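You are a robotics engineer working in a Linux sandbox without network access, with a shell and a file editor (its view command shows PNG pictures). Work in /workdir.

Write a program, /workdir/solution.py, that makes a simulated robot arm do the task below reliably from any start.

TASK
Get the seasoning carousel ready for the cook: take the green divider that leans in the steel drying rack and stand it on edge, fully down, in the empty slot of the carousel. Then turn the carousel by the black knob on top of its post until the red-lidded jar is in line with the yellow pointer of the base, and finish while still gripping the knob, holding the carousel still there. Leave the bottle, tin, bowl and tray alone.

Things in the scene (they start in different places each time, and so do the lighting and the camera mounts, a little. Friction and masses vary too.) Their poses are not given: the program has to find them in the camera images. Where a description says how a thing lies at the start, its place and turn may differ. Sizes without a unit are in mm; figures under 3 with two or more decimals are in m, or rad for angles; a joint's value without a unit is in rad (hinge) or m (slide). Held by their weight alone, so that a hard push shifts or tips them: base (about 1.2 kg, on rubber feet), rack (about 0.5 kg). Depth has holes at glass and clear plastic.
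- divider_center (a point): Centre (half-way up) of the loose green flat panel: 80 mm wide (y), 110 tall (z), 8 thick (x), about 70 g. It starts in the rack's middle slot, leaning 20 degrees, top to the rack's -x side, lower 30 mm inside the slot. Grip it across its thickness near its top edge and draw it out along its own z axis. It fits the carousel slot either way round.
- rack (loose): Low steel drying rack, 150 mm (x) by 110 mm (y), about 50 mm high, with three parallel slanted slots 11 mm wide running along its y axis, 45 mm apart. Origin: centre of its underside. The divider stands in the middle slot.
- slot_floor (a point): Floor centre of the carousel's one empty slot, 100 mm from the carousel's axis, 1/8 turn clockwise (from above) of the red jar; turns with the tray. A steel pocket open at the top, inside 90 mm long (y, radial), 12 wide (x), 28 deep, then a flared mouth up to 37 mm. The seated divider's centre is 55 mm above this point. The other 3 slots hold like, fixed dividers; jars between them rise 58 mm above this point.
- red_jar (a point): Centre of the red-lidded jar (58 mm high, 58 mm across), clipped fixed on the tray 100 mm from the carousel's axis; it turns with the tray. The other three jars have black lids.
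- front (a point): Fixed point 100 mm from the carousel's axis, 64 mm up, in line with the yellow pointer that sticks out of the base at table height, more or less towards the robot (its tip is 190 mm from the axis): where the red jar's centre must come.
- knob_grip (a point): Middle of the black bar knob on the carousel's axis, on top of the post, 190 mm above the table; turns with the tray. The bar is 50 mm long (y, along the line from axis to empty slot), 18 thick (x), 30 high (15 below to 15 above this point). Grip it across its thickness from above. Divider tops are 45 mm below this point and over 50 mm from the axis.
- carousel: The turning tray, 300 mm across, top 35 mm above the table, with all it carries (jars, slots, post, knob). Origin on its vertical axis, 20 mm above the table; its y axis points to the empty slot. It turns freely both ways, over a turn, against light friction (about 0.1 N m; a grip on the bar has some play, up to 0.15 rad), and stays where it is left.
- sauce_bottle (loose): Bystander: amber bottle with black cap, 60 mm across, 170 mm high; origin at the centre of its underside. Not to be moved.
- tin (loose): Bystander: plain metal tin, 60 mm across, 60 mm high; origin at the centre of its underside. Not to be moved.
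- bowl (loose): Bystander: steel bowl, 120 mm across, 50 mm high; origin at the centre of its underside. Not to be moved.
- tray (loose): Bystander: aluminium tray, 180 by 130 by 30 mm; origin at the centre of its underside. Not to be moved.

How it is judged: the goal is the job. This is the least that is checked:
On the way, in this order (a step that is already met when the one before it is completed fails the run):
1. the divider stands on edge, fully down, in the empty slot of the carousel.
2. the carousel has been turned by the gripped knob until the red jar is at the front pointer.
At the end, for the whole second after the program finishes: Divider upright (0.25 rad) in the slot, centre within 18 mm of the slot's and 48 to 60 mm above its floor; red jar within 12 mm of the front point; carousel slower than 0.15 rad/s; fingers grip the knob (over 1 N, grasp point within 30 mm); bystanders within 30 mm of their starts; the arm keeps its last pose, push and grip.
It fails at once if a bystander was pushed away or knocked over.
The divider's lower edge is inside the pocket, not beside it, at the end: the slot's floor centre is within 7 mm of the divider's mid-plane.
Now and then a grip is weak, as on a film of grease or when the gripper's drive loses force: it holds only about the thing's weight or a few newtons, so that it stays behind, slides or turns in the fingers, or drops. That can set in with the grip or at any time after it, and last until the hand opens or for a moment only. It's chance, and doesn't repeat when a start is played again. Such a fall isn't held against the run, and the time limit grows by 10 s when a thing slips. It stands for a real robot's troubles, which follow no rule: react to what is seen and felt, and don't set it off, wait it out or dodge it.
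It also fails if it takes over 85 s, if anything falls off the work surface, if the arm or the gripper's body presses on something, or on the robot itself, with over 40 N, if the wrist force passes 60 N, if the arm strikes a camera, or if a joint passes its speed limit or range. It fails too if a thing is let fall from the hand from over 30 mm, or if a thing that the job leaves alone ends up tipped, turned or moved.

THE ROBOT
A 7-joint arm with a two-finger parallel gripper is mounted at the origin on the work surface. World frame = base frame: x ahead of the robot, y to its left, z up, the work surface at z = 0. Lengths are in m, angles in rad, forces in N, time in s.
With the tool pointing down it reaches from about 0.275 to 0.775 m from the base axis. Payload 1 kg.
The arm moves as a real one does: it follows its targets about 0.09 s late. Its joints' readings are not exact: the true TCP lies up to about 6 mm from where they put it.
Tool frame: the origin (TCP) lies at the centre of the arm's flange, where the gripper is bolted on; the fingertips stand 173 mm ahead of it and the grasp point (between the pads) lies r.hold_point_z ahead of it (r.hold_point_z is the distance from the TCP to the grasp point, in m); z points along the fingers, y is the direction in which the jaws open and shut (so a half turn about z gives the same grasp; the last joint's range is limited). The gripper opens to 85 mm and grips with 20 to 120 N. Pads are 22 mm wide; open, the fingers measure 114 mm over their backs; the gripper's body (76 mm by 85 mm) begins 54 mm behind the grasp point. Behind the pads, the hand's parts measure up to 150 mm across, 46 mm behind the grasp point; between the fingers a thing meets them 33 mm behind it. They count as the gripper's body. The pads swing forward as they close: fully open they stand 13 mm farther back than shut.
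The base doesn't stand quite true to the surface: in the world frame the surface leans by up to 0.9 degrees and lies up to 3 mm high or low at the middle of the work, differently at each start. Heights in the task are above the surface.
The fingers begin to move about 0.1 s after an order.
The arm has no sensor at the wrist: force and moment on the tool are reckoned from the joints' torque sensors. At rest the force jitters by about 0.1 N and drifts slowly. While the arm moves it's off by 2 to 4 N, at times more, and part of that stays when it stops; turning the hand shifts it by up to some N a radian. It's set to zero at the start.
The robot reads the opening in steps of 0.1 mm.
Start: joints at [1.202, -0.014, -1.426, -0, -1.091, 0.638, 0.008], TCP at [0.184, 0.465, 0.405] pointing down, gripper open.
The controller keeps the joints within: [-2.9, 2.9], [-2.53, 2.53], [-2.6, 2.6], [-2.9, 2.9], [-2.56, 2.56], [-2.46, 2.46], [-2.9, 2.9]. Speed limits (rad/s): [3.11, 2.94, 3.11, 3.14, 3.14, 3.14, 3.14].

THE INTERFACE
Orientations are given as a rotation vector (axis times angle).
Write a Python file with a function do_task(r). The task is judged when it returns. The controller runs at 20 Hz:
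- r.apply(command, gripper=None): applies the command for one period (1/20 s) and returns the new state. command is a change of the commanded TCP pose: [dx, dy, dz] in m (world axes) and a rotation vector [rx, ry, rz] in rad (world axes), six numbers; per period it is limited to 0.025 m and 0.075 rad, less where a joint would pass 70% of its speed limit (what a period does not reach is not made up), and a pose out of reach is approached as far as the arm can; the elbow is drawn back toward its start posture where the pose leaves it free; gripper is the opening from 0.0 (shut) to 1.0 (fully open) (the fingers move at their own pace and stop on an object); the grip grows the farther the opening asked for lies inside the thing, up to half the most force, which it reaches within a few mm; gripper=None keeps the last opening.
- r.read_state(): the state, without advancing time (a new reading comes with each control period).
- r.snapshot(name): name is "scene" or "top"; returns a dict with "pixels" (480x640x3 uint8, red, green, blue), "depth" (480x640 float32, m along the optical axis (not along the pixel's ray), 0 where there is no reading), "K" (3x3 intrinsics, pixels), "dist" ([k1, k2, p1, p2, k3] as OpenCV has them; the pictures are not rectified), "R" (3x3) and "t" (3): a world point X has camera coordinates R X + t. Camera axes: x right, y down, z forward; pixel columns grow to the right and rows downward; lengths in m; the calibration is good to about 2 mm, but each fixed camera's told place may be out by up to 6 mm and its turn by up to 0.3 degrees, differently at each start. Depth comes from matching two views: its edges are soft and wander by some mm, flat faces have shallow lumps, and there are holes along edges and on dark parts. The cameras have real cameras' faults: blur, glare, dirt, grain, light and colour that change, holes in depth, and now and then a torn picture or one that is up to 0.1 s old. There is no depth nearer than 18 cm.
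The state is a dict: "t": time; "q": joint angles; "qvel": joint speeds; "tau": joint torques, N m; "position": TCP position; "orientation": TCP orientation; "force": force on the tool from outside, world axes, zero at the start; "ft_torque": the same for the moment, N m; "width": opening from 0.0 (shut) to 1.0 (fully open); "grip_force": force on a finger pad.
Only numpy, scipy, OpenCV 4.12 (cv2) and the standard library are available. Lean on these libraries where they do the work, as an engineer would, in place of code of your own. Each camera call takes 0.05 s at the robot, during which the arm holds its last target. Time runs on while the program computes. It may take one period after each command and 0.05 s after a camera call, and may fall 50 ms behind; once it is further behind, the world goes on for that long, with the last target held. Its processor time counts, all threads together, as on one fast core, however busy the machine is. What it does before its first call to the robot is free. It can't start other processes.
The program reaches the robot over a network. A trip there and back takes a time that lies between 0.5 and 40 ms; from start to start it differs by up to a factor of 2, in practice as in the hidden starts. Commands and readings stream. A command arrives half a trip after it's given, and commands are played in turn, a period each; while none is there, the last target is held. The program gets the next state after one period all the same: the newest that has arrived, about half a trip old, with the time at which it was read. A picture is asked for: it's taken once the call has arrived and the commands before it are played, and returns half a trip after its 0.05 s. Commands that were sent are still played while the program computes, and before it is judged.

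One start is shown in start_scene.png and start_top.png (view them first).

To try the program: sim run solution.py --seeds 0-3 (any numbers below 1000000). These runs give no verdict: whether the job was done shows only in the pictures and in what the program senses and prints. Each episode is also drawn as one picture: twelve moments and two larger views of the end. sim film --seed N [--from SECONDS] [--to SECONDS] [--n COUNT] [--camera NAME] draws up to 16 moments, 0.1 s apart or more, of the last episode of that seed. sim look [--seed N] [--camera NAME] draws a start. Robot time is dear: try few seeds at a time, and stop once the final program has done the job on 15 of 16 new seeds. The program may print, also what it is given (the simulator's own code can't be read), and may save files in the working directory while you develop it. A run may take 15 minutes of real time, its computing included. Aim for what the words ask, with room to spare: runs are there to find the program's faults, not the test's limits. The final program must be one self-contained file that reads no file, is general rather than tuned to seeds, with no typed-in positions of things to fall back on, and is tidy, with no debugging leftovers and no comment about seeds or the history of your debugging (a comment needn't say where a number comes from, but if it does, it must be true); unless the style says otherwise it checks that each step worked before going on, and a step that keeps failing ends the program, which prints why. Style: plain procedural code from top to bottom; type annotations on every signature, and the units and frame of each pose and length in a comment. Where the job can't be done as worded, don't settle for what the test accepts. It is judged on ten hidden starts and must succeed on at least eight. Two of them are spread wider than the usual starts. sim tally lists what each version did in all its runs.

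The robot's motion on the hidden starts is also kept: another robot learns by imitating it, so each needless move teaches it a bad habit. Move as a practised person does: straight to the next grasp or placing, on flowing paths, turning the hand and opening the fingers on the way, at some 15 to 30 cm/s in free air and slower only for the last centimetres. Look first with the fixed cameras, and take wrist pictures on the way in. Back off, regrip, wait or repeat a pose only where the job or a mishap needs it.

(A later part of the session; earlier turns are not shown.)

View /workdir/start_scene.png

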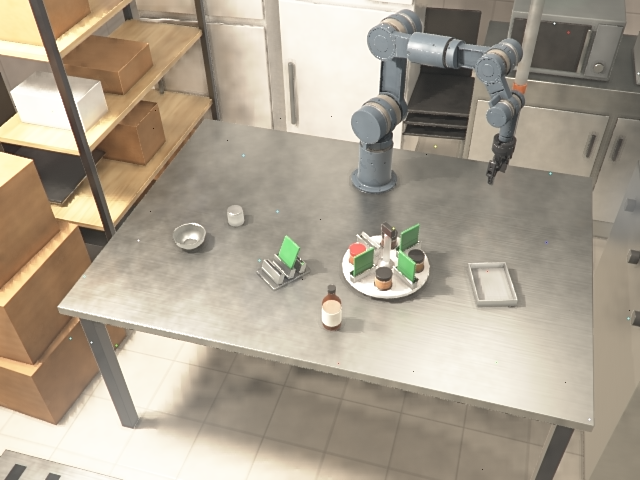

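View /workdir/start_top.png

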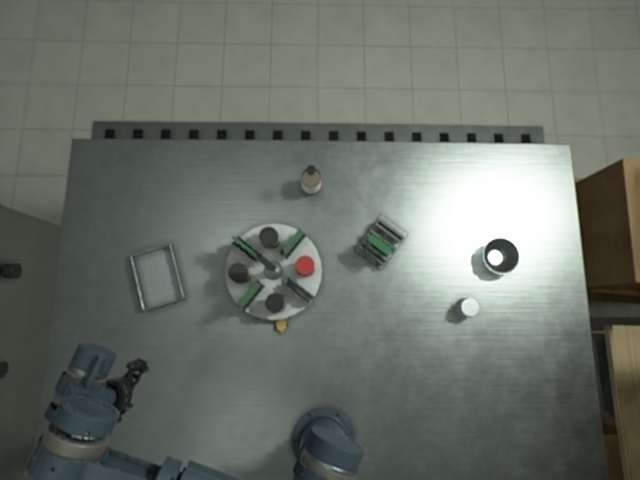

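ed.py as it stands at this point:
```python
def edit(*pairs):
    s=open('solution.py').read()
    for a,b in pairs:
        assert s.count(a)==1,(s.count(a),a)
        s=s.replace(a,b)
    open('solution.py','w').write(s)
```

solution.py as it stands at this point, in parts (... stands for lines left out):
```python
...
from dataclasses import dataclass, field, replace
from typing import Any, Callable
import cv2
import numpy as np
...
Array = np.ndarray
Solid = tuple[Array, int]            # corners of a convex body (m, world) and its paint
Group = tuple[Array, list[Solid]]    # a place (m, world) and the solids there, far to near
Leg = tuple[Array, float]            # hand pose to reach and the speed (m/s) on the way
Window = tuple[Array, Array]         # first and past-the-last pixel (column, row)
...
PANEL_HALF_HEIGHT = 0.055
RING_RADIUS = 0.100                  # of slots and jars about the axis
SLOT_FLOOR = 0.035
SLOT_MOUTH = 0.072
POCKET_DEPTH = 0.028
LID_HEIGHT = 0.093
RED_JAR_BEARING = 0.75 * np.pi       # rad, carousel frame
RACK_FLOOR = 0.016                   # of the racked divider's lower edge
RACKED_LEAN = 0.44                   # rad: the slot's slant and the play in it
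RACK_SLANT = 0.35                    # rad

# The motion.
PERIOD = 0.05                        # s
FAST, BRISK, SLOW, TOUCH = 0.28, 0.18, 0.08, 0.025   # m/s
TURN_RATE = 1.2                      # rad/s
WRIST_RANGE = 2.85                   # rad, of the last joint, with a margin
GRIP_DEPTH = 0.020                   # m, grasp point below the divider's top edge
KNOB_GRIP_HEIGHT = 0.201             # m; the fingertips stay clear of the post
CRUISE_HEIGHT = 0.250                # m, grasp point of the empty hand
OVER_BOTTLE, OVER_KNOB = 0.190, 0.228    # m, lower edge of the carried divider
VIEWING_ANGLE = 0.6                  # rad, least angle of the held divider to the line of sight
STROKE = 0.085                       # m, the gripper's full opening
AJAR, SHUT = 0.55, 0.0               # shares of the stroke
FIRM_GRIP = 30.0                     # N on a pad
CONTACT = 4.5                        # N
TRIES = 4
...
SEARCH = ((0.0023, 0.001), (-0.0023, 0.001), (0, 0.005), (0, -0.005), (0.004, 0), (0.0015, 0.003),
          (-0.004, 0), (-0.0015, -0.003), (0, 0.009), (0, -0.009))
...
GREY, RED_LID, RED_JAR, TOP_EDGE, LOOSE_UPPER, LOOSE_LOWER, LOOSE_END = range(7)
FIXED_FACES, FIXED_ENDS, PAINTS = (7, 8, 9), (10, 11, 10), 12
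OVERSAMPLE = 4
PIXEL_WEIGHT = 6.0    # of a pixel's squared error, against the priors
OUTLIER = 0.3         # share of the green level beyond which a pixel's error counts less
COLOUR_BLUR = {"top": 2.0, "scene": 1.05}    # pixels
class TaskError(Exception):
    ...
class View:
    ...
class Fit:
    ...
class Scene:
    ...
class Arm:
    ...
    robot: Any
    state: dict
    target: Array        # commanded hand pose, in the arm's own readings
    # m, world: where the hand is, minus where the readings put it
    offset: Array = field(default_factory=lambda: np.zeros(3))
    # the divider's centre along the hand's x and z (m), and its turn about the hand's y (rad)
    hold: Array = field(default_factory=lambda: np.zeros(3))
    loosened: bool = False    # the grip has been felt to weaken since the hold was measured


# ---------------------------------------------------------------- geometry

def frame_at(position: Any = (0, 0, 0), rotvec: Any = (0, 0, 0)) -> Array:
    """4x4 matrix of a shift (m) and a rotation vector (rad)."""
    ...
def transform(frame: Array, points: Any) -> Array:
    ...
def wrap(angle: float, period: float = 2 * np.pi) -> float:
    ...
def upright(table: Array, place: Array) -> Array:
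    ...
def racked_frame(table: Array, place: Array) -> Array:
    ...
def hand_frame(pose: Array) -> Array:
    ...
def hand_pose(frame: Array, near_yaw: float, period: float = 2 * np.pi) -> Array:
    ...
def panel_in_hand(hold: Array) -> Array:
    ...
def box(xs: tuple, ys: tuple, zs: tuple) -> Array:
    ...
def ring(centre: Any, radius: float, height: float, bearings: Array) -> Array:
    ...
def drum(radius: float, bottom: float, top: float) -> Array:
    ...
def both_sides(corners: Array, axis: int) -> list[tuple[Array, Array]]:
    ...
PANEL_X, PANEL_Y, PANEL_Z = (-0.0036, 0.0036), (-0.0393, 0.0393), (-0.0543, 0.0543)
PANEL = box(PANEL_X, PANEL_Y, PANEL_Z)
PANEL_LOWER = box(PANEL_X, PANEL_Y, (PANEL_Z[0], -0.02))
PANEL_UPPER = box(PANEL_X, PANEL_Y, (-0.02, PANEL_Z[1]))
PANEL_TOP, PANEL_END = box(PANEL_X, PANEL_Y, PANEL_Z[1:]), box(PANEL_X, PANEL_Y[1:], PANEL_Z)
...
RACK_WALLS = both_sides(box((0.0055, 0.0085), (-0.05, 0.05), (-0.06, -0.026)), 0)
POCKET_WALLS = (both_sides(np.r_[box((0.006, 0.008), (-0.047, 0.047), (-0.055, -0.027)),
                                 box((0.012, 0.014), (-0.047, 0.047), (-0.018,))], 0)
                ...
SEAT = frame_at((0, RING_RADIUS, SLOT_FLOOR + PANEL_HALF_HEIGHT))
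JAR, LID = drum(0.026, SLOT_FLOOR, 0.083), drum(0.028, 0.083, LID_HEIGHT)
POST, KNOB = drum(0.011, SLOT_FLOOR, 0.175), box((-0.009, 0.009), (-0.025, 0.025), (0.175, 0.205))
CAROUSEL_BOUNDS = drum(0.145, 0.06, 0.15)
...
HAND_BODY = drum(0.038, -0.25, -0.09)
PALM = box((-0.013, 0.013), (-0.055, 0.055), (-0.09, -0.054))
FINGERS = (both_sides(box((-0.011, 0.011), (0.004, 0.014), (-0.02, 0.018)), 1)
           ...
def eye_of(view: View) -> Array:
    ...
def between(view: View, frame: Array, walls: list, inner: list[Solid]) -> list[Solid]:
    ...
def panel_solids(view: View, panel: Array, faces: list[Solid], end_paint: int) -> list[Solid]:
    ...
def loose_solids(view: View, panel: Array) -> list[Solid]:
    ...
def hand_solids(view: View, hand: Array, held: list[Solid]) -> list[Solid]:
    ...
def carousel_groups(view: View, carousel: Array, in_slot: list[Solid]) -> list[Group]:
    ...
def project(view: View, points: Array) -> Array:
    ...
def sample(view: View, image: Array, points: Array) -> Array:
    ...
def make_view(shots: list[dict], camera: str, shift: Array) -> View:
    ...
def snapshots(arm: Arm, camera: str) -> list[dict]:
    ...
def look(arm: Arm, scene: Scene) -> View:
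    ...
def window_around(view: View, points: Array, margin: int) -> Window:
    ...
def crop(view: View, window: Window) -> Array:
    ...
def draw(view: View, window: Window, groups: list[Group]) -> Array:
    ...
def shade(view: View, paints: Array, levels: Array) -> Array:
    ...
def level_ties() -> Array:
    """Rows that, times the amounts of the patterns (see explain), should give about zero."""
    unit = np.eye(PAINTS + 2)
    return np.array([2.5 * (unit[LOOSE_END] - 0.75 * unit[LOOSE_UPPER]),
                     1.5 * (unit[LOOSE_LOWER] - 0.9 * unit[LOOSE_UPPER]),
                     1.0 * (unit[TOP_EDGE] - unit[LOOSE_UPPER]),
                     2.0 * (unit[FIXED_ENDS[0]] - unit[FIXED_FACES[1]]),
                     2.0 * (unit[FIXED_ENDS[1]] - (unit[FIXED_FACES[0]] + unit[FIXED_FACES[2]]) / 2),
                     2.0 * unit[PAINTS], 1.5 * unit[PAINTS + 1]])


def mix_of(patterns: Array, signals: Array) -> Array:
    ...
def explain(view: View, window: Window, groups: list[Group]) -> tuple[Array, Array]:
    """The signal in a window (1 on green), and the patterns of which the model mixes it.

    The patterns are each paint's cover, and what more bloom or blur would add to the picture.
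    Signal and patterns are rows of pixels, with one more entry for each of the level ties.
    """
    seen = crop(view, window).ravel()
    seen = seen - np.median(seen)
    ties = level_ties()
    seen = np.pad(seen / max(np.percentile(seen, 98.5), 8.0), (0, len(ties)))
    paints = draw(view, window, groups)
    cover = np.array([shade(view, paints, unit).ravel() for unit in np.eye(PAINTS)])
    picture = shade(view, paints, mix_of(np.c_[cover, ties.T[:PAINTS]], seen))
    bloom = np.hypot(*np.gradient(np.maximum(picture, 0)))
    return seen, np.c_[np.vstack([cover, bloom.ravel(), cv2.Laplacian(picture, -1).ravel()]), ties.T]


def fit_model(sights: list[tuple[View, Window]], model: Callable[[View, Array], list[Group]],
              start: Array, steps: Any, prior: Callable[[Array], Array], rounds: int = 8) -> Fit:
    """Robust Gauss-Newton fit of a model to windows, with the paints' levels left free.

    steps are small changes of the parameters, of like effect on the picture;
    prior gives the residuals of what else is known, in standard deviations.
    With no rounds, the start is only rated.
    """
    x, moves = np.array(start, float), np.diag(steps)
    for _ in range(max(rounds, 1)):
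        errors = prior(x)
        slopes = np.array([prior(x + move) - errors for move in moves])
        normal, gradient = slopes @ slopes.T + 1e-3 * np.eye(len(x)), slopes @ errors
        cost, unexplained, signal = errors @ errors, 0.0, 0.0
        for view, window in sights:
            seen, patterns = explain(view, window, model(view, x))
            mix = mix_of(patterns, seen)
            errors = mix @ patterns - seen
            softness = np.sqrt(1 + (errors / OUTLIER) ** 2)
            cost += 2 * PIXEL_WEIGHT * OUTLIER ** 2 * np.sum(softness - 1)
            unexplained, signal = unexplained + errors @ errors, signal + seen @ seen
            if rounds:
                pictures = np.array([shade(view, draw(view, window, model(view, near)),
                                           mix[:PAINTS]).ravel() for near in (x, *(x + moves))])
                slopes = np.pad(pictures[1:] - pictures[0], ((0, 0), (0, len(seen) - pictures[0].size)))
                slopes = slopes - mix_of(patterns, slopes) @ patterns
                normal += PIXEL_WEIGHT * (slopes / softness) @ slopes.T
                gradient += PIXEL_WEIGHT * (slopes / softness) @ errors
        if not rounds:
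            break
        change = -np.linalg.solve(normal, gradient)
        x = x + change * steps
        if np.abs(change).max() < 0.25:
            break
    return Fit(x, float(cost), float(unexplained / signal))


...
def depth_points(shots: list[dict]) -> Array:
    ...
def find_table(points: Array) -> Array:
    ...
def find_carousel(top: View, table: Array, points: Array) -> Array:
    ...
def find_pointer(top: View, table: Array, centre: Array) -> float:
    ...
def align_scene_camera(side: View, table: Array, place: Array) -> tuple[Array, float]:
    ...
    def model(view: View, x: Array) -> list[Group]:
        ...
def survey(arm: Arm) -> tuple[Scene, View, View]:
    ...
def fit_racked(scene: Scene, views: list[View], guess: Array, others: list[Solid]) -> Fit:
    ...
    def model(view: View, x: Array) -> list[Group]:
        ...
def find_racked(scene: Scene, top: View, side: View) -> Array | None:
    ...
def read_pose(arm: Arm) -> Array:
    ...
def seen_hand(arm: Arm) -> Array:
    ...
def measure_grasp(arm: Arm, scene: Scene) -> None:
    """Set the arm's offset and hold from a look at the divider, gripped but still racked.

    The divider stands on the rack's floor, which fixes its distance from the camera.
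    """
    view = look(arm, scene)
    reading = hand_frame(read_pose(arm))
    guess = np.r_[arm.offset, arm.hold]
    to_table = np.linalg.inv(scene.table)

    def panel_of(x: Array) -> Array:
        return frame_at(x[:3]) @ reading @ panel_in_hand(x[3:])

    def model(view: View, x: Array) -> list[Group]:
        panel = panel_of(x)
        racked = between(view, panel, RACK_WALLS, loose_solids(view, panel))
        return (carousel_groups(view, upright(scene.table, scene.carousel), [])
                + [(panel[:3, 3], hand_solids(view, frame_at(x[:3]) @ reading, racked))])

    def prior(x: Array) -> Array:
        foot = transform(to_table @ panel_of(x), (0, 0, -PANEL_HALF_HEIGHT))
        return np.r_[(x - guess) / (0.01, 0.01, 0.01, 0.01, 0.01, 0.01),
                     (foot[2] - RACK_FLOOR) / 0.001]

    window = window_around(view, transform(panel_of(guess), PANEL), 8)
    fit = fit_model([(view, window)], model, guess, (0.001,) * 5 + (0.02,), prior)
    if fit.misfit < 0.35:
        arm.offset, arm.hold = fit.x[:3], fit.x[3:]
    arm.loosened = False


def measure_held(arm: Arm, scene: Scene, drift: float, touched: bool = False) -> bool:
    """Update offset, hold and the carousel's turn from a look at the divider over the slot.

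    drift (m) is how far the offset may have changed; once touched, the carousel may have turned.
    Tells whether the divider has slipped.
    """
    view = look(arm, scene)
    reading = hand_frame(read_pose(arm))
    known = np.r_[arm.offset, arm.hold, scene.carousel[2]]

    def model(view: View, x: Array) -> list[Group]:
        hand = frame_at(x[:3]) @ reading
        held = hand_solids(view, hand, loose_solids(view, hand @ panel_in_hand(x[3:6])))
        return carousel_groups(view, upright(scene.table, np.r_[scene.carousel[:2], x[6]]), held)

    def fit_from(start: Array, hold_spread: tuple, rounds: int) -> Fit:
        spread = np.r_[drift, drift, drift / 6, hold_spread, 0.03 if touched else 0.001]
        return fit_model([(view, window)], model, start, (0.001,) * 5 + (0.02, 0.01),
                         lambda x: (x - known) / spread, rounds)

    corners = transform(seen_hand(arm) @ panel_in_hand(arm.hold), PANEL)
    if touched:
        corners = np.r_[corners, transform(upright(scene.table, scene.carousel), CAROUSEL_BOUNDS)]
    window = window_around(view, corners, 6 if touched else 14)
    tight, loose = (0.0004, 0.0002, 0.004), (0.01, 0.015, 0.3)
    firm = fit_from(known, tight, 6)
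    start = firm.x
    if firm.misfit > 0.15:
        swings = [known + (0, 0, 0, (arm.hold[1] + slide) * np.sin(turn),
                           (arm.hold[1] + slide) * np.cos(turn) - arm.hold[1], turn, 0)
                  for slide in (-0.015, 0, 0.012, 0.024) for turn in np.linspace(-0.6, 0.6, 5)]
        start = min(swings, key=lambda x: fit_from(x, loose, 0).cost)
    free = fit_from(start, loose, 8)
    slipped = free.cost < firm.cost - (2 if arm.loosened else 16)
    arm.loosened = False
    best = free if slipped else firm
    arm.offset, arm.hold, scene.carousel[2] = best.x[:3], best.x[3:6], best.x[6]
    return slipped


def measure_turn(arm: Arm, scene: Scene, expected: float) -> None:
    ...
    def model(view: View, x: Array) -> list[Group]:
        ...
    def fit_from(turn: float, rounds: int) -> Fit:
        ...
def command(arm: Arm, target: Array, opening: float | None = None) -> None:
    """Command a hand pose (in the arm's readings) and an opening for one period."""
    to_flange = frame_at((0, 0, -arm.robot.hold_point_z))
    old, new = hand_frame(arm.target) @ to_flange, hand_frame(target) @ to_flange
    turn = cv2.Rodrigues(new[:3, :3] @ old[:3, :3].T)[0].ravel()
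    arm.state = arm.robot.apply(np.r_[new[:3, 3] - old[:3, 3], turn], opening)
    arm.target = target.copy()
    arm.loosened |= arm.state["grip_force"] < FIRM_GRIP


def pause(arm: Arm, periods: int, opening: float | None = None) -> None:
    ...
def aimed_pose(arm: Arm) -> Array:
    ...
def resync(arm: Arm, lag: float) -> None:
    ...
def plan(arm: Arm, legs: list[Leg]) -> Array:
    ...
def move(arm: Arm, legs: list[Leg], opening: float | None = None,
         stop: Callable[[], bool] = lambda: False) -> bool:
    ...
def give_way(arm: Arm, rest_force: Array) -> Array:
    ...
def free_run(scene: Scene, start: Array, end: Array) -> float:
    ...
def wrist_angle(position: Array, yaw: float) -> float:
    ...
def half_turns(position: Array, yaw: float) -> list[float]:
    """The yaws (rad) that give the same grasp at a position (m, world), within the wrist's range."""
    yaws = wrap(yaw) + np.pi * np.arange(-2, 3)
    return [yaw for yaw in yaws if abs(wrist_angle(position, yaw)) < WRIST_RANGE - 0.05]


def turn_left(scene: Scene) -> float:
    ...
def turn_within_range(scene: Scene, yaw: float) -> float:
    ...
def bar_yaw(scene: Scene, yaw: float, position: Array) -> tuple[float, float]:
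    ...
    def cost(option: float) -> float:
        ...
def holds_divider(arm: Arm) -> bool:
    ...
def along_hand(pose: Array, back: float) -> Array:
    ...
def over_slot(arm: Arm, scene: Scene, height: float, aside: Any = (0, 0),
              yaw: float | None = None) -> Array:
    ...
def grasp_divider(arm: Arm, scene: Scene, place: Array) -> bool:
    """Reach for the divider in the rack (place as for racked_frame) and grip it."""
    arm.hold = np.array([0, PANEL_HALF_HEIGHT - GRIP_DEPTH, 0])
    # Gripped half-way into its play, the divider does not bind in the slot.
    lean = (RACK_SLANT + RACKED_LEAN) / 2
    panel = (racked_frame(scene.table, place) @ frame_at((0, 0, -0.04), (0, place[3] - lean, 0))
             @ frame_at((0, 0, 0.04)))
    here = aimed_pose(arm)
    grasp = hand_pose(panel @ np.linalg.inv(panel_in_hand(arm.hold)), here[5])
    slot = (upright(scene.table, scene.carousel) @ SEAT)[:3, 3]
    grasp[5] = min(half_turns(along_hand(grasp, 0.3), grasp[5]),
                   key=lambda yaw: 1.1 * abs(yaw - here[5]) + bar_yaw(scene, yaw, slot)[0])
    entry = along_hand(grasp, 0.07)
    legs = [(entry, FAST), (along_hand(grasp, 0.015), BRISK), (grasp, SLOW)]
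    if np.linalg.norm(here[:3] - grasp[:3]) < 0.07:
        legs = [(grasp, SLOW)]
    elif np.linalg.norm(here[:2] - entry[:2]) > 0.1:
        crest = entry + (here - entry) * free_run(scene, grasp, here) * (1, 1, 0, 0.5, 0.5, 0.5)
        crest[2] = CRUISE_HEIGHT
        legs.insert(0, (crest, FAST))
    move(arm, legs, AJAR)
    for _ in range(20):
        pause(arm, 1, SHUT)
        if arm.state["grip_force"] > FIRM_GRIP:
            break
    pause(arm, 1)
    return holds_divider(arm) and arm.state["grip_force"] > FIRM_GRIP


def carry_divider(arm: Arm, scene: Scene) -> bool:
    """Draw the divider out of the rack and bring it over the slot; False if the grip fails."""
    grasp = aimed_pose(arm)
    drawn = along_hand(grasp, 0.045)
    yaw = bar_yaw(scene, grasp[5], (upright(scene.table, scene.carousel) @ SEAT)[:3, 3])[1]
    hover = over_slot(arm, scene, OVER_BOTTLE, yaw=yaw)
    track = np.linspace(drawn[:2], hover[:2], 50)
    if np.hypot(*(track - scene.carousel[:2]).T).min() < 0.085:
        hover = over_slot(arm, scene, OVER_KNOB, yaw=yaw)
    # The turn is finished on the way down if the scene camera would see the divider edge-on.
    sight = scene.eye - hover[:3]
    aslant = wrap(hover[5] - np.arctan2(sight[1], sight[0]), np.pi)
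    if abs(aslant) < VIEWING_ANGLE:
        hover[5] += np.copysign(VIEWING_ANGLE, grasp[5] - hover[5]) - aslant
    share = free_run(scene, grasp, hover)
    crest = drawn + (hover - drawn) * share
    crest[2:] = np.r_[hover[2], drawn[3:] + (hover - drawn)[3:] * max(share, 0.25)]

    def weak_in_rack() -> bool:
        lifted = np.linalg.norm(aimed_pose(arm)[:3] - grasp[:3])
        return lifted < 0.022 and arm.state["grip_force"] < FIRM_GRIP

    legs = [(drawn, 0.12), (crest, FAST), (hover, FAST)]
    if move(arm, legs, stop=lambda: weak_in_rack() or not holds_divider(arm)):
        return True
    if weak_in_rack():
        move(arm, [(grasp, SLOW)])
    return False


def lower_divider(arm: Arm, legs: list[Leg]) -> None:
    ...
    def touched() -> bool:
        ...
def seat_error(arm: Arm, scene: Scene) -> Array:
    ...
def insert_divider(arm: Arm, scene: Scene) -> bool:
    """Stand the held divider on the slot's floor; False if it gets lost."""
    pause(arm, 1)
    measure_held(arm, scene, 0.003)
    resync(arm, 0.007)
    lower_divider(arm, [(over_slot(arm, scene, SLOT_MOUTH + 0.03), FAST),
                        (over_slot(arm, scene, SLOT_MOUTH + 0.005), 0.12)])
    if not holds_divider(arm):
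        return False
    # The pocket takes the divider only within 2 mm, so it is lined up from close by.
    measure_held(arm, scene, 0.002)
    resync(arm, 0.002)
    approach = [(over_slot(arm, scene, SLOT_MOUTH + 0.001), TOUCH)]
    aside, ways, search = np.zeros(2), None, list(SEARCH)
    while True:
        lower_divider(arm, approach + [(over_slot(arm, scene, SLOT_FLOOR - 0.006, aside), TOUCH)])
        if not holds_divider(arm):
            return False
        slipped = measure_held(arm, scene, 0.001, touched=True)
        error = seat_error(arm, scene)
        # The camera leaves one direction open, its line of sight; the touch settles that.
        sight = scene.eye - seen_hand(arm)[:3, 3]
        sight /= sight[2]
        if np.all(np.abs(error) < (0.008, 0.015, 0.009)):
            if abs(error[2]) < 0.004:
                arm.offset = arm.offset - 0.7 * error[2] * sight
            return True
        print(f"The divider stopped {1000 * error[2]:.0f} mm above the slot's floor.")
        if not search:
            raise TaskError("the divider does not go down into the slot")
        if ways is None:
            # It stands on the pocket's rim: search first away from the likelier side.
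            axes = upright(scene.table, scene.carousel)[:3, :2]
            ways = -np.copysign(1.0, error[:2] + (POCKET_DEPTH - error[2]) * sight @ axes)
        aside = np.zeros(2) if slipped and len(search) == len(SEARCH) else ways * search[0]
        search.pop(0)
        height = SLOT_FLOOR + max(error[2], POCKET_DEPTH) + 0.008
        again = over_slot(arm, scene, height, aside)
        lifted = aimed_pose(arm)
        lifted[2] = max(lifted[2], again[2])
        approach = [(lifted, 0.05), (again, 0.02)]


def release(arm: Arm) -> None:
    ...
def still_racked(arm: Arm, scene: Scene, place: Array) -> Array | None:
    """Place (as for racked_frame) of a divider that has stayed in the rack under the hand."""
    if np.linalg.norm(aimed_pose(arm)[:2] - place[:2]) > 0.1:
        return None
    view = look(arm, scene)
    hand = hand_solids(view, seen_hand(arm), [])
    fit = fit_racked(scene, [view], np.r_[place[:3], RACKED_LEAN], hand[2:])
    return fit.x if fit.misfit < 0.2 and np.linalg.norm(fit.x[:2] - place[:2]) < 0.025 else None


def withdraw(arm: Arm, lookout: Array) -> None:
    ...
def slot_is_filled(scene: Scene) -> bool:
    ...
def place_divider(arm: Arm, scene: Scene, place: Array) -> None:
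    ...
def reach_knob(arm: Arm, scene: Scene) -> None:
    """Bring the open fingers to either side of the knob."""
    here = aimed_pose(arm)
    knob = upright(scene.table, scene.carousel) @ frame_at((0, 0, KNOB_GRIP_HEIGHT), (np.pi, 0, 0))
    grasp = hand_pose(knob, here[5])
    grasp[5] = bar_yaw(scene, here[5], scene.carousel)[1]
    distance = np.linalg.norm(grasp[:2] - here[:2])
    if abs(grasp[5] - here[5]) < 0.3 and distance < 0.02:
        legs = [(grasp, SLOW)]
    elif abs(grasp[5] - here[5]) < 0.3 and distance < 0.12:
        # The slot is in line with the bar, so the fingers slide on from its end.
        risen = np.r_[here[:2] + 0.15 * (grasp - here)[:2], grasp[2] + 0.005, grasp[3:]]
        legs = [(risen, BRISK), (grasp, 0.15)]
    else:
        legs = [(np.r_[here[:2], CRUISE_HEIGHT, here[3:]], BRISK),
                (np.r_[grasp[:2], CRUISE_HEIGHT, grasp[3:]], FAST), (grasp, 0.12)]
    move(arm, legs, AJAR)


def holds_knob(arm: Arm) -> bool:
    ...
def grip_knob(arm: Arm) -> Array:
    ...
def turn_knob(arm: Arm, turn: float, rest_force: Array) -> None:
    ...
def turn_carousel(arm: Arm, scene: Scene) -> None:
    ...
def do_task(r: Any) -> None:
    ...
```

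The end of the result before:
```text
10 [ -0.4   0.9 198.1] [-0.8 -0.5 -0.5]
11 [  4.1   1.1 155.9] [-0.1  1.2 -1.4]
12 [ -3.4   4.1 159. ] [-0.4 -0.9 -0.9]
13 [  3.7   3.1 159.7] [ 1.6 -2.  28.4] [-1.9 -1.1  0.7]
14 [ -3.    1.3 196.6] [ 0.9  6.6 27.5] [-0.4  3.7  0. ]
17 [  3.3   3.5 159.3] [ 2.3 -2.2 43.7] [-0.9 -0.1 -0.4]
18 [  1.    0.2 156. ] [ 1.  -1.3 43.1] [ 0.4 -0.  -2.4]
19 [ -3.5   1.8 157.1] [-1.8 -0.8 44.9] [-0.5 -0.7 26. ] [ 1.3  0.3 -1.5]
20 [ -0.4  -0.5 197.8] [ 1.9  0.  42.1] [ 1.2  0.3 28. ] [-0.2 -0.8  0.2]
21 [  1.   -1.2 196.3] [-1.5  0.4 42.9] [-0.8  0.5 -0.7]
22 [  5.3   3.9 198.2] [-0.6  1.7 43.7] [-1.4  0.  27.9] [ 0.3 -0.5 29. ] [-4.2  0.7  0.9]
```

```bash
cd /workdir; python3 - <<'E'
from ed import edit
edit(
("RACK_FLOOR = 0.016 ","RACK_FLOOR = 0.0163"),
("""    if fit.misfit < 0.35:
        arm.offset, arm.hold = fit.x[:3], fit.x[3:]
    arm.loosened = False
""","""    arm.in_doubt = fit.misfit > 0.35
    if not arm.in_doubt:
        arm.offset, arm.hold = fit.x[:3], fit.x[3:]
"""),
("    loosened: bool = False    # the grip has been felt to weaken since the hold was measured","    in_doubt: bool = False    # the hold was not seen, or the grip has weakened since"),
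("""(2 if arm.loosened else 16)
    arm.loosened = False""","""(2 if arm.in_doubt else 16)
    arm.in_doubt = False"""),("arm.loosened |=","arm.in_doubt |="),
("    for _ in range(20):\n","    for _ in range(12):\n"),
("""    hand = hand_solids(view, seen_hand(arm), [])
    fit = fit_racked(scene, [view], np.r_[place[:3], RACKED_LEAN], hand[2:])""",
"""    near_side = hand_solids(view, seen_hand(arm), [])[len(FINGERS) // 2:]
    fit = fit_racked(scene, [view], np.r_[place[:3], RACKED_LEAN], near_side)"""),
("""    return np.array([2.5 * (unit[LOOSE_END] - 0.75 * unit[LOOSE_UPPER]),
                     1.5 * (unit[LOOSE_LOWER] - 0.9 * unit[LOOSE_UPPER]),
                     1.0 * (unit[TOP_EDGE] - unit[LOOSE_UPPER]),
                     2.0 * (unit[FIXED_ENDS[0]] - unit[FIXED_FACES[1]]),
                     2.0 * (unit[FIXED_ENDS[1]] - (unit[FIXED_FACES[0]] + unit[FIXED_FACES[2]]) / 2),
""","""    faces, ends = unit[list(FIXED_FACES)], unit[list(FIXED_ENDS)]
    return np.array([2.5 * (unit[LOOSE_END] - 0.75 * unit[LOOSE_UPPER]),
                     1.5 * (unit[LOOSE_LOWER] - 0.9 * unit[LOOSE_UPPER]),
                     1.0 * (unit[TOP_EDGE] - unit[LOOSE_UPPER]),
                     2.0 * (ends[0] - faces[1]),    # parallel faces are lit alike
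                     2.0 * (ends[1] - (faces[0] + faces[2]) / 2),
"""),
("""    return seen, np.c_[np.vstack([cover, bloom.ravel(), cv2.Laplacian(picture, -1).ravel()]), ties.T]""",
"""    patterns = np.vstack([cover, bloom.ravel(), cv2.Laplacian(picture, -1).ravel()])
    return seen, np.c_[patterns, ties.T]"""),
("""                slopes = np.pad(pictures[1:] - pictures[0], ((0, 0), (0, len(seen) - pictures[0].size)))
""","""                slopes = np.zeros((len(x), len(seen)))
                slopes[:, :pictures.shape[1]] = pictures[1:] - pictures[0]
"""),
("The yaws (rad) that give the same grasp at a position (m, world), within the wrist's range.","The yaws (rad) in the wrist's range that give the same grasp at a position (m, world)."),
("    window = window_around(view, transform(panel_of(guess), PANEL), 8)","    window = window_around(view, transform(panel_of(guess), PANEL), 8)"),
("    guess = np.r_[arm.offset, arm.hold]\n","    guess = np.r_[arm.offset, arm.hold]    # as in Arm\n"),
("    known = np.r_[arm.offset, arm.hold, scene.carousel[2]]\n","    known = np.r_[arm.offset, arm.hold, scene.carousel[2]]    # as in Arm and Scene\n"),
("    tight, loose = (0.0004, 0.0002, 0.004), (0.01, 0.015, 0.3)\n","    # The hold has either stayed as it was or slipped freely: spreads in m, m and rad.\n    tight, loose = (0.0004, 0.0002, 0.004), (0.01, 0.015, 0.3)\n"),
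("    legs = [(drawn, 0.12), (crest","    legs = [(drawn, EASY), (crest"),("SLOT_MOUTH + 0.005), 0.12)","SLOT_MOUTH + 0.005), EASY)"),("(grasp, 0.12)]","(grasp, EASY)]"),("(grasp, 0.15)]","(grasp, BRISK)]"),
("FAST, BRISK, SLOW, TOUCH = 0.28, 0.18, 0.08, 0.025","FAST, BRISK, EASY, SLOW, TOUCH = 0.28, 0.18, 0.12, 0.08, 0.025"),
("(again, 0.02)]","(again, TOUCH)]"),
)
E
awk 'length>100{print FILENAME":"FNR": "length}' solution.py; wc -l solution.py; sed -n '/^# -* moving/,$p' solution.py
```

```text
1072 solution.py
# ---------------------------------------------------------------- moving

def command(arm: Arm, target: Array, opening: float | None = None) -> None:
    """Command a hand pose (in the arm's readings) and an opening for one period."""
    to_flange = frame_at((0, 0, -arm.robot.hold_point_z))
    old, new = hand_frame(arm.target) @ to_flange, hand_frame(target) @ to_flange
    turn = cv2.Rodrigues(new[:3, :3] @ old[:3, :3].T)[0].ravel()
    arm.state = arm.robot.apply(np.r_[new[:3, 3] - old[:3, 3], turn], opening)
    arm.target = target.copy()
    arm.in_doubt |= arm.state["grip_force"] < FIRM_GRIP


def pause(arm: Arm, periods: int, opening: float | None = None) -> None:
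    """Hold the pose."""
    for _ in range(periods):
        command(arm, arm.target, opening)


def aimed_pose(arm: Arm) -> Array:
    """The commanded hand pose, in the world."""
    return arm.target + np.r_[arm.offset, 0, 0, 0]


def resync(arm: Arm, lag: float) -> None:
    """At rest, take over the reading where it is farther from the target than lag (m) explains.

    The controller does not make up what it has cut from a move, so its target may differ.
    """
    reading = read_pose(arm)
    astray = np.abs(reading - arm.target) > lag * np.array([1, 1, 2, 6, 6, 6])    # m and rad
    arm.target = np.where(astray, reading, arm.target)


def plan(arm: Arm, legs: list[Leg]) -> Array:
    """Targets (arm's readings), one a period, along the legs with rounded corners and ends."""
    poses, times = [arm.target], [0.0]
    for pose, speed in legs:
        pose = pose - np.r_[arm.offset, 0, 0, 0]
        change = pose - poses[-1]
        times.append(times[-1] + max(np.linalg.norm(change[:3]) / speed,
                                     np.linalg.norm(change[3:]) / TURN_RATE, 1e-3))
        poses.append(pose)
    kernel = np.hanning(11)[1:-1]
    ticks = np.arange(2 - len(kernel), np.ceil(times[-1] / PERIOD) + len(kernel)) * PERIOD
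    return np.array([np.convolve(np.interp(ticks, times, values), kernel / kernel.sum(), "valid")
                     for values in np.transpose(poses)]).T


def move(arm: Arm, legs: list[Leg], opening: float | None = None,
         stop: Callable[[], bool] = lambda: False) -> bool:
    """Follow the legs in one flowing motion; False if stop() has cut it short."""
    for target in plan(arm, legs):
        command(arm, target, opening)
        if stop():
            return False
    return True


def give_way(arm: Arm, rest_force: Array) -> Array:
    """One period's yielding (m, world) to the force beyond rest_force (N, world)."""
    force = arm.state["force"] - rest_force
    # A light downward push is let be: it keeps the base on its feet.
    beyond = force - np.clip(force, (-2.5, -2.5, 3.0), (2.5, 2.5, 14.0))
    gripping = arm.state["grip_force"] > FIRM_GRIP
    return np.clip(beyond * (6e-5, 6e-5, 2e-5 * gripping), -0.001, 0.001)


def free_run(scene: Scene, start: Array, end: Array) -> float:
    """Share of the way from start to end (m, world) that is clear of tall things."""
    tall = transform(scene.table, scene.points[scene.points[:, 2] > 0.065])[:, :2] - start[:2]
    tall = tall[np.hypot(*tall.T) > 0.075]    # without the divider itself
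    way = (end - start)[:2]
    length = max(np.linalg.norm(way), 1e-6)
    along, aside = tall @ way / length, tall @ (way[1], -way[0]) / length
    blocked = along[(np.abs(aside) < 0.09) & (along > 0)] - 0.11
    return float(np.clip(blocked.min(initial=0.2) / length, 0, 0.5))


def wrist_angle(position: Array, yaw: float) -> float:
    """The last joint's angle (rad) for a hand pointing down at a position (m, world)."""
    return np.arctan2(position[1], position[0]) - yaw


def half_turns(position: Array, yaw: float) -> list[float]:
    """The yaws (rad) in the wrist's range that give the same grasp at a position (m, world)."""
    yaws = wrap(yaw) + np.pi * np.arange(-2, 3)
    return [yaw for yaw in yaws if abs(wrist_angle(position, yaw)) < WRIST_RANGE - 0.05]


def turn_left(scene: Scene) -> float:
    """The shortest turn (rad) that brings the red jar to the pointer."""
    return wrap(scene.pointer - RED_JAR_BEARING - scene.carousel[2])


def turn_within_range(scene: Scene, yaw: float) -> float:
    """The turn (rad) to make on the knob from a yaw (rad): all that is left, if the wrist can."""
    wrist = wrist_angle(scene.carousel, yaw)
    short = turn_left(scene)
    for turn in (short, short - np.sign(short) * 2 * np.pi):
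        if abs(wrist - turn) < WRIST_RANGE and abs(turn) < 1.25 * np.pi:
            return turn
    return float(np.clip(short, wrist - WRIST_RANGE, wrist + WRIST_RANGE))


def bar_yaw(scene: Scene, yaw: float, position: Array) -> tuple[float, float]:
    """Cost and yaw (rad) of the best grasp along slot and knob, coming from a yaw (rad)."""
    def cost(option: float) -> float:
        turn = turn_within_range(scene, option)
        unfinished = (abs(wrap(turn - turn_left(scene))) > 1e-3
                      or abs(wrist_angle(scene.carousel, option)) > WRIST_RANGE)
        return abs(option - yaw) + abs(turn) + 10 * unfinished

    return min((cost(option), option)
               for option in half_turns(position, scene.carousel[2] + np.pi / 2))


# ---------------------------------------------------------------- the steps

def holds_divider(arm: Arm) -> bool:
    """Whether the fingers stand at the divider's thickness."""
    return 0.004 < arm.state["width"] * STROKE < 0.014


def along_hand(pose: Array, back: float) -> Array:
    """A hand pose moved back (m) along the fingers."""
    return pose - np.r_[hand_frame(pose)[:3, 2] * back, 0, 0, 0]


def over_slot(arm: Arm, scene: Scene, height: float, aside: Any = (0, 0),
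              yaw: float | None = None) -> Array:
    """Hand pose that holds the divider upright over the slot, near a yaw (rad) or the present one.

    Its lower edge is at height (m, table frame) and aside (m, carousel's x and y) of the centre.
    """
    yaw = arm.target[5] if yaw is None else yaw
    panel = (upright(scene.table, scene.carousel)
             @ frame_at((aside[0], RING_RADIUS + aside[1], height + PANEL_HALF_HEIGHT)))
    if abs(wrap(yaw - scene.carousel[2] - np.pi / 2)) > np.pi / 2:
        panel = panel @ frame_at(rotvec=(0, 0, np.pi))
    return hand_pose(panel @ np.linalg.inv(panel_in_hand(arm.hold)), yaw)


def grasp_divider(arm: Arm, scene: Scene, place: Array) -> bool:
    """Reach for the divider in the rack (place as for racked_frame) and grip it."""
    arm.hold = np.array([0, PANEL_HALF_HEIGHT - GRIP_DEPTH, 0])
    # Gripped half-way into its play, the divider does not bind in the slot.
    lean = (RACK_SLANT + RACKED_LEAN) / 2
    panel = (racked_frame(scene.table, place) @ frame_at((0, 0, -0.04), (0, place[3] - lean, 0))
             @ frame_at((0, 0, 0.04)))
    here = aimed_pose(arm)
    grasp = hand_pose(panel @ np.linalg.inv(panel_in_hand(arm.hold)), here[5])
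    slot = (upright(scene.table, scene.carousel) @ SEAT)[:3, 3]
    grasp[5] = min(half_turns(along_hand(grasp, 0.3), grasp[5]),
                   key=lambda yaw: 1.1 * abs(yaw - here[5]) + bar_yaw(scene, yaw, slot)[0])
    entry = along_hand(grasp, 0.07)
    legs = [(entry, FAST), (along_hand(grasp, 0.015), BRISK), (grasp, SLOW)]
    if np.linalg.norm(here[:3] - grasp[:3]) < 0.07:
        legs = [(grasp, SLOW)]
    elif np.linalg.norm(here[:2] - entry[:2]) > 0.1:
        crest = entry + (here - entry) * free_run(scene, grasp, here) * (1, 1, 0, 0.5, 0.5, 0.5)
        crest[2] = CRUISE_HEIGHT
        legs.insert(0, (crest, FAST))
    move(arm, legs, AJAR)
    for _ in range(12):
        pause(arm, 1, SHUT)
        if arm.state["grip_force"] > FIRM_GRIP:
            break
    pause(arm, 1)
    return holds_divider(arm) and arm.state["grip_force"] > FIRM_GRIP


def carry_divider(arm: Arm, scene: Scene) -> bool:
    """Draw the divider out of the rack and bring it over the slot; False if the grip fails."""
    grasp = aimed_pose(arm)
    drawn = along_hand(grasp, 0.045)
    yaw = bar_yaw(scene, grasp[5], (upright(scene.table, scene.carousel) @ SEAT)[:3, 3])[1]
    hover = over_slot(arm, scene, OVER_BOTTLE, yaw=yaw)
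    track = np.linspace(drawn[:2], hover[:2], 50)
    if np.hypot(*(track - scene.carousel[:2]).T).min() < 0.085:
        hover = over_slot(arm, scene, OVER_KNOB, yaw=yaw)
    # The turn is finished on the way down if the scene camera would see the divider edge-on.
    sight = scene.eye - hover[:3]
    aslant = wrap(hover[5] - np.arctan2(sight[1], sight[0]), np.pi)
    if abs(aslant) < VIEWING_ANGLE:
        hover[5] += np.copysign(VIEWING_ANGLE, grasp[5] - hover[5]) - aslant
    share = free_run(scene, grasp, hover)
    crest = drawn + (hover - drawn) * share
    crest[2:] = np.r_[hover[2], drawn[3:] + (hover - drawn)[3:] * max(share, 0.25)]

    def weak_in_rack() -> bool:
        lifted = np.linalg.norm(aimed_pose(arm)[:3] - grasp[:3])
        return lifted < 0.022 and arm.state["grip_force"] < FIRM_GRIP

    legs = [(drawn, EASY), (crest, FAST), (hover, FAST)]
    if move(arm, legs, stop=lambda: weak_in_rack() or not holds_divider(arm)):
        return True
    if weak_in_rack():
        move(arm, [(grasp, SLOW)])
    return False


def lower_divider(arm: Arm, legs: list[Leg]) -> None:
    """Follow the legs down, but stop when the divider touches something or is lost."""
    forces = [arm.state["force"][2]]    # N, upward on the tool

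    def touched() -> bool:
        # The reading wanders as the arm moves, whereas a touch makes it jump.
        rise = arm.state["force"][2] - np.median(forces[-5:])
        forces.append(arm.state["force"][2])
        return (min(rise, forces[-1]) > CONTACT or forces[-1] - forces[0] > 3 * CONTACT
                or not holds_divider(arm))

    if not move(arm, legs, stop=touched):
        # The target runs ahead of the arm; taking it back eases the push.
        command(arm, np.r_[arm.target[:2], read_pose(arm)[2] + 0.001, arm.target[3:]])


def seat_error(arm: Arm, scene: Scene) -> Array:
    """The held divider's centre, less where it is when seated (m, carousel axes)."""
    seat = upright(scene.table, scene.carousel) @ SEAT
    return (np.linalg.inv(seat) @ seen_hand(arm) @ panel_in_hand(arm.hold))[:3, 3]


def insert_divider(arm: Arm, scene: Scene) -> bool:
    """Stand the held divider on the slot's floor; False if it gets lost."""
    pause(arm, 1)
    measure_held(arm, scene, 0.003)
    resync(arm, 0.007)
    lower_divider(arm, [(over_slot(arm, scene, SLOT_MOUTH + 0.03), FAST),
                        (over_slot(arm, scene, SLOT_MOUTH + 0.005), EASY)])
    if not holds_divider(arm):
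        return False
    # The pocket takes the divider only within 2 mm, so it is lined up from close by.
    measure_held(arm, scene, 0.002)
    resync(arm, 0.002)
    approach = [(over_slot(arm, scene, SLOT_MOUTH + 0.001), TOUCH)]
    aside, ways, search = np.zeros(2), None, list(SEARCH)
    while True:
        lower_divider(arm, approach + [(over_slot(arm, scene, SLOT_FLOOR - 0.006, aside), TOUCH)])
        if not holds_divider(arm):
            return False
        slipped = measure_held(arm, scene, 0.001, touched=True)
        error = seat_error(arm, scene)
        # The camera leaves one direction open, its line of sight; the touch settles that.
        sight = scene.eye - seen_hand(arm)[:3, 3]
        sight /= sight[2]
        if np.all(np.abs(error) < (0.008, 0.015, 0.009)):
            if abs(error[2]) < 0.004:
                arm.offset = arm.offset - 0.7 * error[2] * sight
            return True
        print(f"The divider stopped {1000 * error[2]:.0f} mm above the slot's floor.")
        if not search:
            raise TaskError("the divider does not go down into the slot")
        if ways is None:
            # It stands on the pocket's rim: search first away from the likelier side.
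            axes = upright(scene.table, scene.carousel)[:3, :2]
            ways = -np.copysign(1.0, error[:2] + (POCKET_DEPTH - error[2]) * sight @ axes)
        aside = np.zeros(2) if slipped and len(search) == len(SEARCH) else ways * search[0]
        search.pop(0)
        height = SLOT_FLOOR + max(error[2], POCKET_DEPTH) + 0.008
        again = over_slot(arm, scene, height, aside)
        lifted = aimed_pose(arm)
        lifted[2] = max(lifted[2], again[2])
        approach = [(lifted, 0.05), (again, TOUCH)]


def release(arm: Arm) -> None:
    """Open the fingers far enough to move off."""
    for _ in range(10):
        pause(arm, 1, AJAR)
        if arm.state["width"] > 0.3:
            break


def still_racked(arm: Arm, scene: Scene, place: Array) -> Array | None:
    """Place (as for racked_frame) of a divider that has stayed in the rack under the hand."""
    if np.linalg.norm(aimed_pose(arm)[:2] - place[:2]) > 0.1:
        return None
    view = look(arm, scene)
    near_side = hand_solids(view, seen_hand(arm), [])[len(FINGERS) // 2:]
    fit = fit_racked(scene, [view], np.r_[place[:3], RACKED_LEAN], near_side)
    return fit.x if fit.misfit < 0.2 and np.linalg.norm(fit.x[:2] - place[:2]) < 0.025 else None


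def withdraw(arm: Arm, lookout: Array) -> None:
    """Rise and go to a hand pose at which the arm hides nothing from the cameras."""
    clear = along_hand(aimed_pose(arm), 0.04)
    above = np.r_[clear[:2], max(clear[2], CRUISE_HEIGHT), clear[3:]]
    move(arm, [(clear, BRISK), (above, FAST), (lookout, FAST)])


def slot_is_filled(scene: Scene) -> bool:
    """Whether the depth points show a divider in the slot, level with the fixed ones."""
    tops = []    # m above the seat's centre: inner and outer half of each slot
    for index in range(4):
        seat = upright(np.eye(4), scene.carousel + (0, 0, index * np.pi / 2)) @ SEAT
        points = transform(np.linalg.inv(seat), scene.points)
        over = points[np.all(np.abs(points[:, :2]) < (0.025, 0.035), axis=1)]
        tops += [np.percentile(np.r_[over[side * over[:, 1] > 0, 2], 0], 95) for side in (-1, 1)]
    return bool(np.abs(np.array(tops[:2]) - np.median(tops[2:])).max() < 0.01)


def place_divider(arm: Arm, scene: Scene, place: Array) -> None:
    """Take the divider from its place in the rack (as for racked_frame) to the slot."""
    lookout = aimed_pose(arm)
    for _ in range(TRIES):
        placed = False
        if grasp_divider(arm, scene, place):
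            measure_grasp(arm, scene)
            placed = carry_divider(arm, scene) and insert_divider(arm, scene)
        release(arm)
        if placed:
            return
        print("The grip on the divider failed; looking for it again.")
        place = still_racked(arm, scene, place)
        if place is None:
            withdraw(arm, lookout)
            fresh, top, side = survey(arm)
            scene.carousel[2], scene.points = fresh.carousel[2], fresh.points
            if slot_is_filled(scene):
                return
            place = find_racked(scene, top, side)
        if place is None:
            raise TaskError("the divider has fallen where it can not be gripped by its top edge")
    raise TaskError("the grip on the divider keeps failing")


def reach_knob(arm: Arm, scene: Scene) -> None:
    """Bring the open fingers to either side of the knob."""
    here = aimed_pose(arm)
    knob = upright(scene.table, scene.carousel) @ frame_at((0, 0, KNOB_GRIP_HEIGHT), (np.pi, 0, 0))
    grasp = hand_pose(knob, here[5])
    grasp[5] = bar_yaw(scene, here[5], scene.carousel)[1]
    distance = np.linalg.norm(grasp[:2] - here[:2])
    if abs(grasp[5] - here[5]) < 0.3 and distance < 0.02:
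        legs = [(grasp, SLOW)]
    elif abs(grasp[5] - here[5]) < 0.3 and distance < 0.12:
        # The slot is in line with the bar, so the fingers slide on from its end.
        risen = np.r_[here[:2] + 0.15 * (grasp - here)[:2], grasp[2] + 0.005, grasp[3:]]
        legs = [(risen, BRISK), (grasp, BRISK)]
    else:
        legs = [(np.r_[here[:2], CRUISE_HEIGHT, here[3:]], BRISK),
                (np.r_[grasp[:2], CRUISE_HEIGHT, grasp[3:]], FAST), (grasp, EASY)]
    move(arm, legs, AJAR)


def holds_knob(arm: Arm) -> bool:
    """Whether the fingers grip the bar firmly across its thickness."""
    return 0.012 < arm.state["width"] * STROKE < 0.024 and arm.state["grip_force"] > FIRM_GRIP


def grip_knob(arm: Arm) -> Array:
    """Shut the fingers, letting the knob centre the hand; gives the force (N, world) at rest."""
    pause(arm, 3, 0.38)
    rest_force = np.array(arm.state["force"])
    for opening in np.r_[np.linspace(0.34, 0.14, 8), np.full(3, SHUT)]:
        command(arm, arm.target + np.r_[give_way(arm, rest_force), 0, 0, 0], float(opening))
    return rest_force


def turn_knob(arm: Arm, turn: float, rest_force: Array) -> None:
    """Turn the gripped knob (rad), yielding so that the base is not pushed about."""
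    yaws = plan(arm, [(aimed_pose(arm) + (0, 0, 0, 0, 0, turn), SLOW)])[:, 5]
    for yaw in np.r_[yaws, np.full(3, yaws[-1])]:
        command(arm, np.r_[arm.target[:3] + give_way(arm, rest_force), arm.target[3:5], yaw])


def turn_carousel(arm: Arm, scene: Scene) -> None:
    """Turn the red jar to the pointer and keep hold of the knob."""
    reach_knob(arm, scene)
    rest_force = grip_knob(arm)
    for _ in range(2 * TRIES):
        turn = turn_within_range(scene, arm.target[5])
        if not holds_knob(arm) or abs(turn) < min(abs(turn_left(scene)), 0.02):
            print("Gripping the knob anew.")
            release(arm)
            measure_turn(arm, scene, scene.carousel[2])
            reach_knob(arm, scene)
            rest_force = grip_knob(arm)
            turn = turn_within_range(scene, arm.target[5])
        if holds_knob(arm):
            turn_knob(arm, turn, rest_force)
            measure_turn(arm, scene, scene.carousel[2] + turn)
            if abs(turn_left(scene)) < 0.04 and holds_knob(arm):
                return
    raise TaskError("the red jar could not be brought to the pointer")


def do_task(r: Any) -> None:
    """Do the job, or print why it can not be done."""
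    arm = Arm(r, r.read_state(), np.zeros(6))
    arm.target = read_pose(arm)
    try:
        scene, top, side = survey(arm)
        # The surface lies near z = 0 mid-way, so most of its seen height is the camera's error.
        arm.offset[2] = 0.8 * transform(scene.table, (0.525, 0, 0))[2]
        place = find_racked(scene, top, side)
        if place is None:
            raise TaskError("the divider was not found in the rack")
        place_divider(arm, scene, place)
        turn_carousel(arm, scene)
        print("The divider is in its slot and the red jar is at the pointer.")
    except TaskError as error:
        print(f"Stopped: {error}.")
```

```bash
cd /workdir; python3 - <<'E'
from ed import edit
edit(
("""        hover[5] += np.copysign(VIEWING_ANGLE, grasp[5] - hover[5]) - aslant
""","""        options = hover[5] - aslant + np.array([-VIEWING_ANGLE, VIEWING_ANGLE])
        out_of_range = np.abs(wrist_angle(hover, options)) > WRIST_RANGE - 0.05
        hover[5] = options[np.argmin(np.abs(options - grasp[5]) + 10 * out_of_range)]
"""),
("def wrist_angle(position: Array, yaw: float) -> float:","def wrist_angle(position: Array, yaw: float | Array) -> float | Array:"),
('''def half_turns(position: Array, yaw: float) -> list[float]:
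    """The yaws (rad) in the wrist's range that give the same grasp at a position (m, world)."""''',
'''def half_turns(position: Array, yaw: float, spare: float) -> list[float]:
    """The yaws (rad) of the same grasp at a position (m, world) that leave spare (rad) of range."""'''),
("yaw)) < WRIST_RANGE - 0.05]","yaw)) < WRIST_RANGE - spare]"),
("scene.carousel[2] + np.pi / 2))\n","scene.carousel[2] + np.pi / 2, 0.05))\n"),
("along_hand(grasp, 0.3), grasp[5]),","along_hand(grasp, 0.3), grasp[5], 0.3),"),
("    lookout = aimed_pose(arm)\n","    lookout = aimed_pose(arm)    # the start, where the arm hides nothing\n"),
)
E
awk 'length>100{print FNR": "length}' solution.py; sim run solution.py --seeds 100-103 | sed 's/(forces smoothed.*limit)//'
```

```text
seed 100: ran (17.95 s, 0.31 s of it while the program computed)
  peaks : {'wrist_N': 20.78, 'joint_speed': 0.38}
  printed:
    The divider is in its slot and the red jar is at the pointer.
seed 101: ran (16.07 s, 0.28 s of it while the program computed)
  peaks : {'wrist_N': 24.78, 'joint_speed': 0.46}
  printed:
    The divider is in its slot and the red jar is at the pointer.
seed 102: ran (18.03 s, 0.32 s of it while the program computed)
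  peaks : {'wrist_N': 22.68, 'joint_speed': 0.37}
  printed:
    The divider is in its slot and the red jar is at the pointer.
seed 103: ran (17.01 s, 0.28 s of it while the program computed)
  peaks : {'wrist_N': 15.03, 'joint_speed': 0.37}
  printed:
    The divider is in its slot and the red jar is at the pointer.
seed 100 drawn, picture: /workdir/pics/film_41_100.png
seed 101 drawn, picture: /workdir/pics/film_41_101.png
seed 102 drawn, picture: /workdir/pics/film_41_102.png
seed 103 drawn, picture: /workdir/pics/film_41_103.png
4 run
```

View /workdir/pics/film_41_100.png

```bash
cd /workdir; sim run solution.py --seeds 104-109 | sed 's/(forces smoothed.*limit)//' | grep -v 'printed:\|drawn'
```

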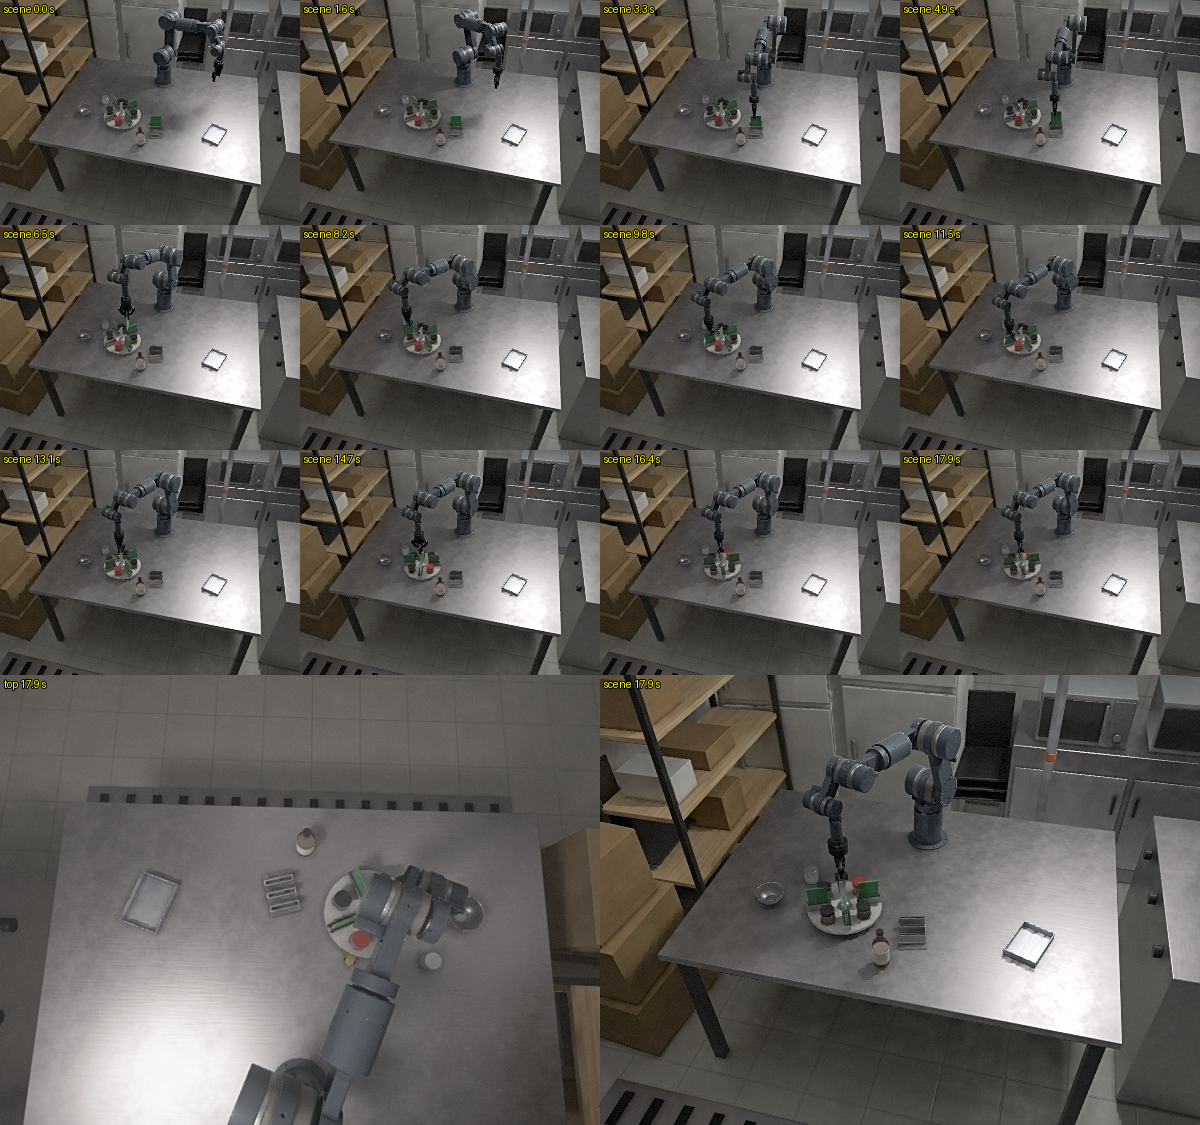

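```text
seed 104: ran (15.82 s, 0.42 s of it while the program computed)
  peaks : {'wrist_N': 19.51, 'joint_speed': 0.37}
    The divider is in its slot and the red jar is at the pointer.
seed 105: ran (16.59 s, 0.33 s of it while the program computed)
  peaks : {'wrist_N': 19.66, 'joint_speed': 0.37}
    The divider is in its slot and the red jar is at the pointer.
seed 106: ran (16.47 s, 0.24 s of it while the program computed)
  peaks : {'wrist_N': 20.79, 'joint_speed': 0.37}
    The divider is in its slot and the red jar is at the pointer.
seed 107: ran (16.11 s, 0.37 s of it while the program computed)
  peaks : {'wrist_N': 21.51, 'joint_speed': 0.47}
    The divider is in its slot and the red jar is at the pointer.
seed 108: ran (17.67 s, 0.27 s of it while the program computed)
  peaks : {'wrist_N': 27.02, 'joint_speed': 0.53}
    The grip on the divider failed; looking for it again.
    The divider is in its slot and the red jar is at the pointer.
seed 109: ran (16.13 s, 0.41 s of it while the program computed)
  peaks : {'wrist_N': 22.33, 'joint_speed': 0.37}
    The divider is in its slot and the red jar is at the pointer.
6 run
```

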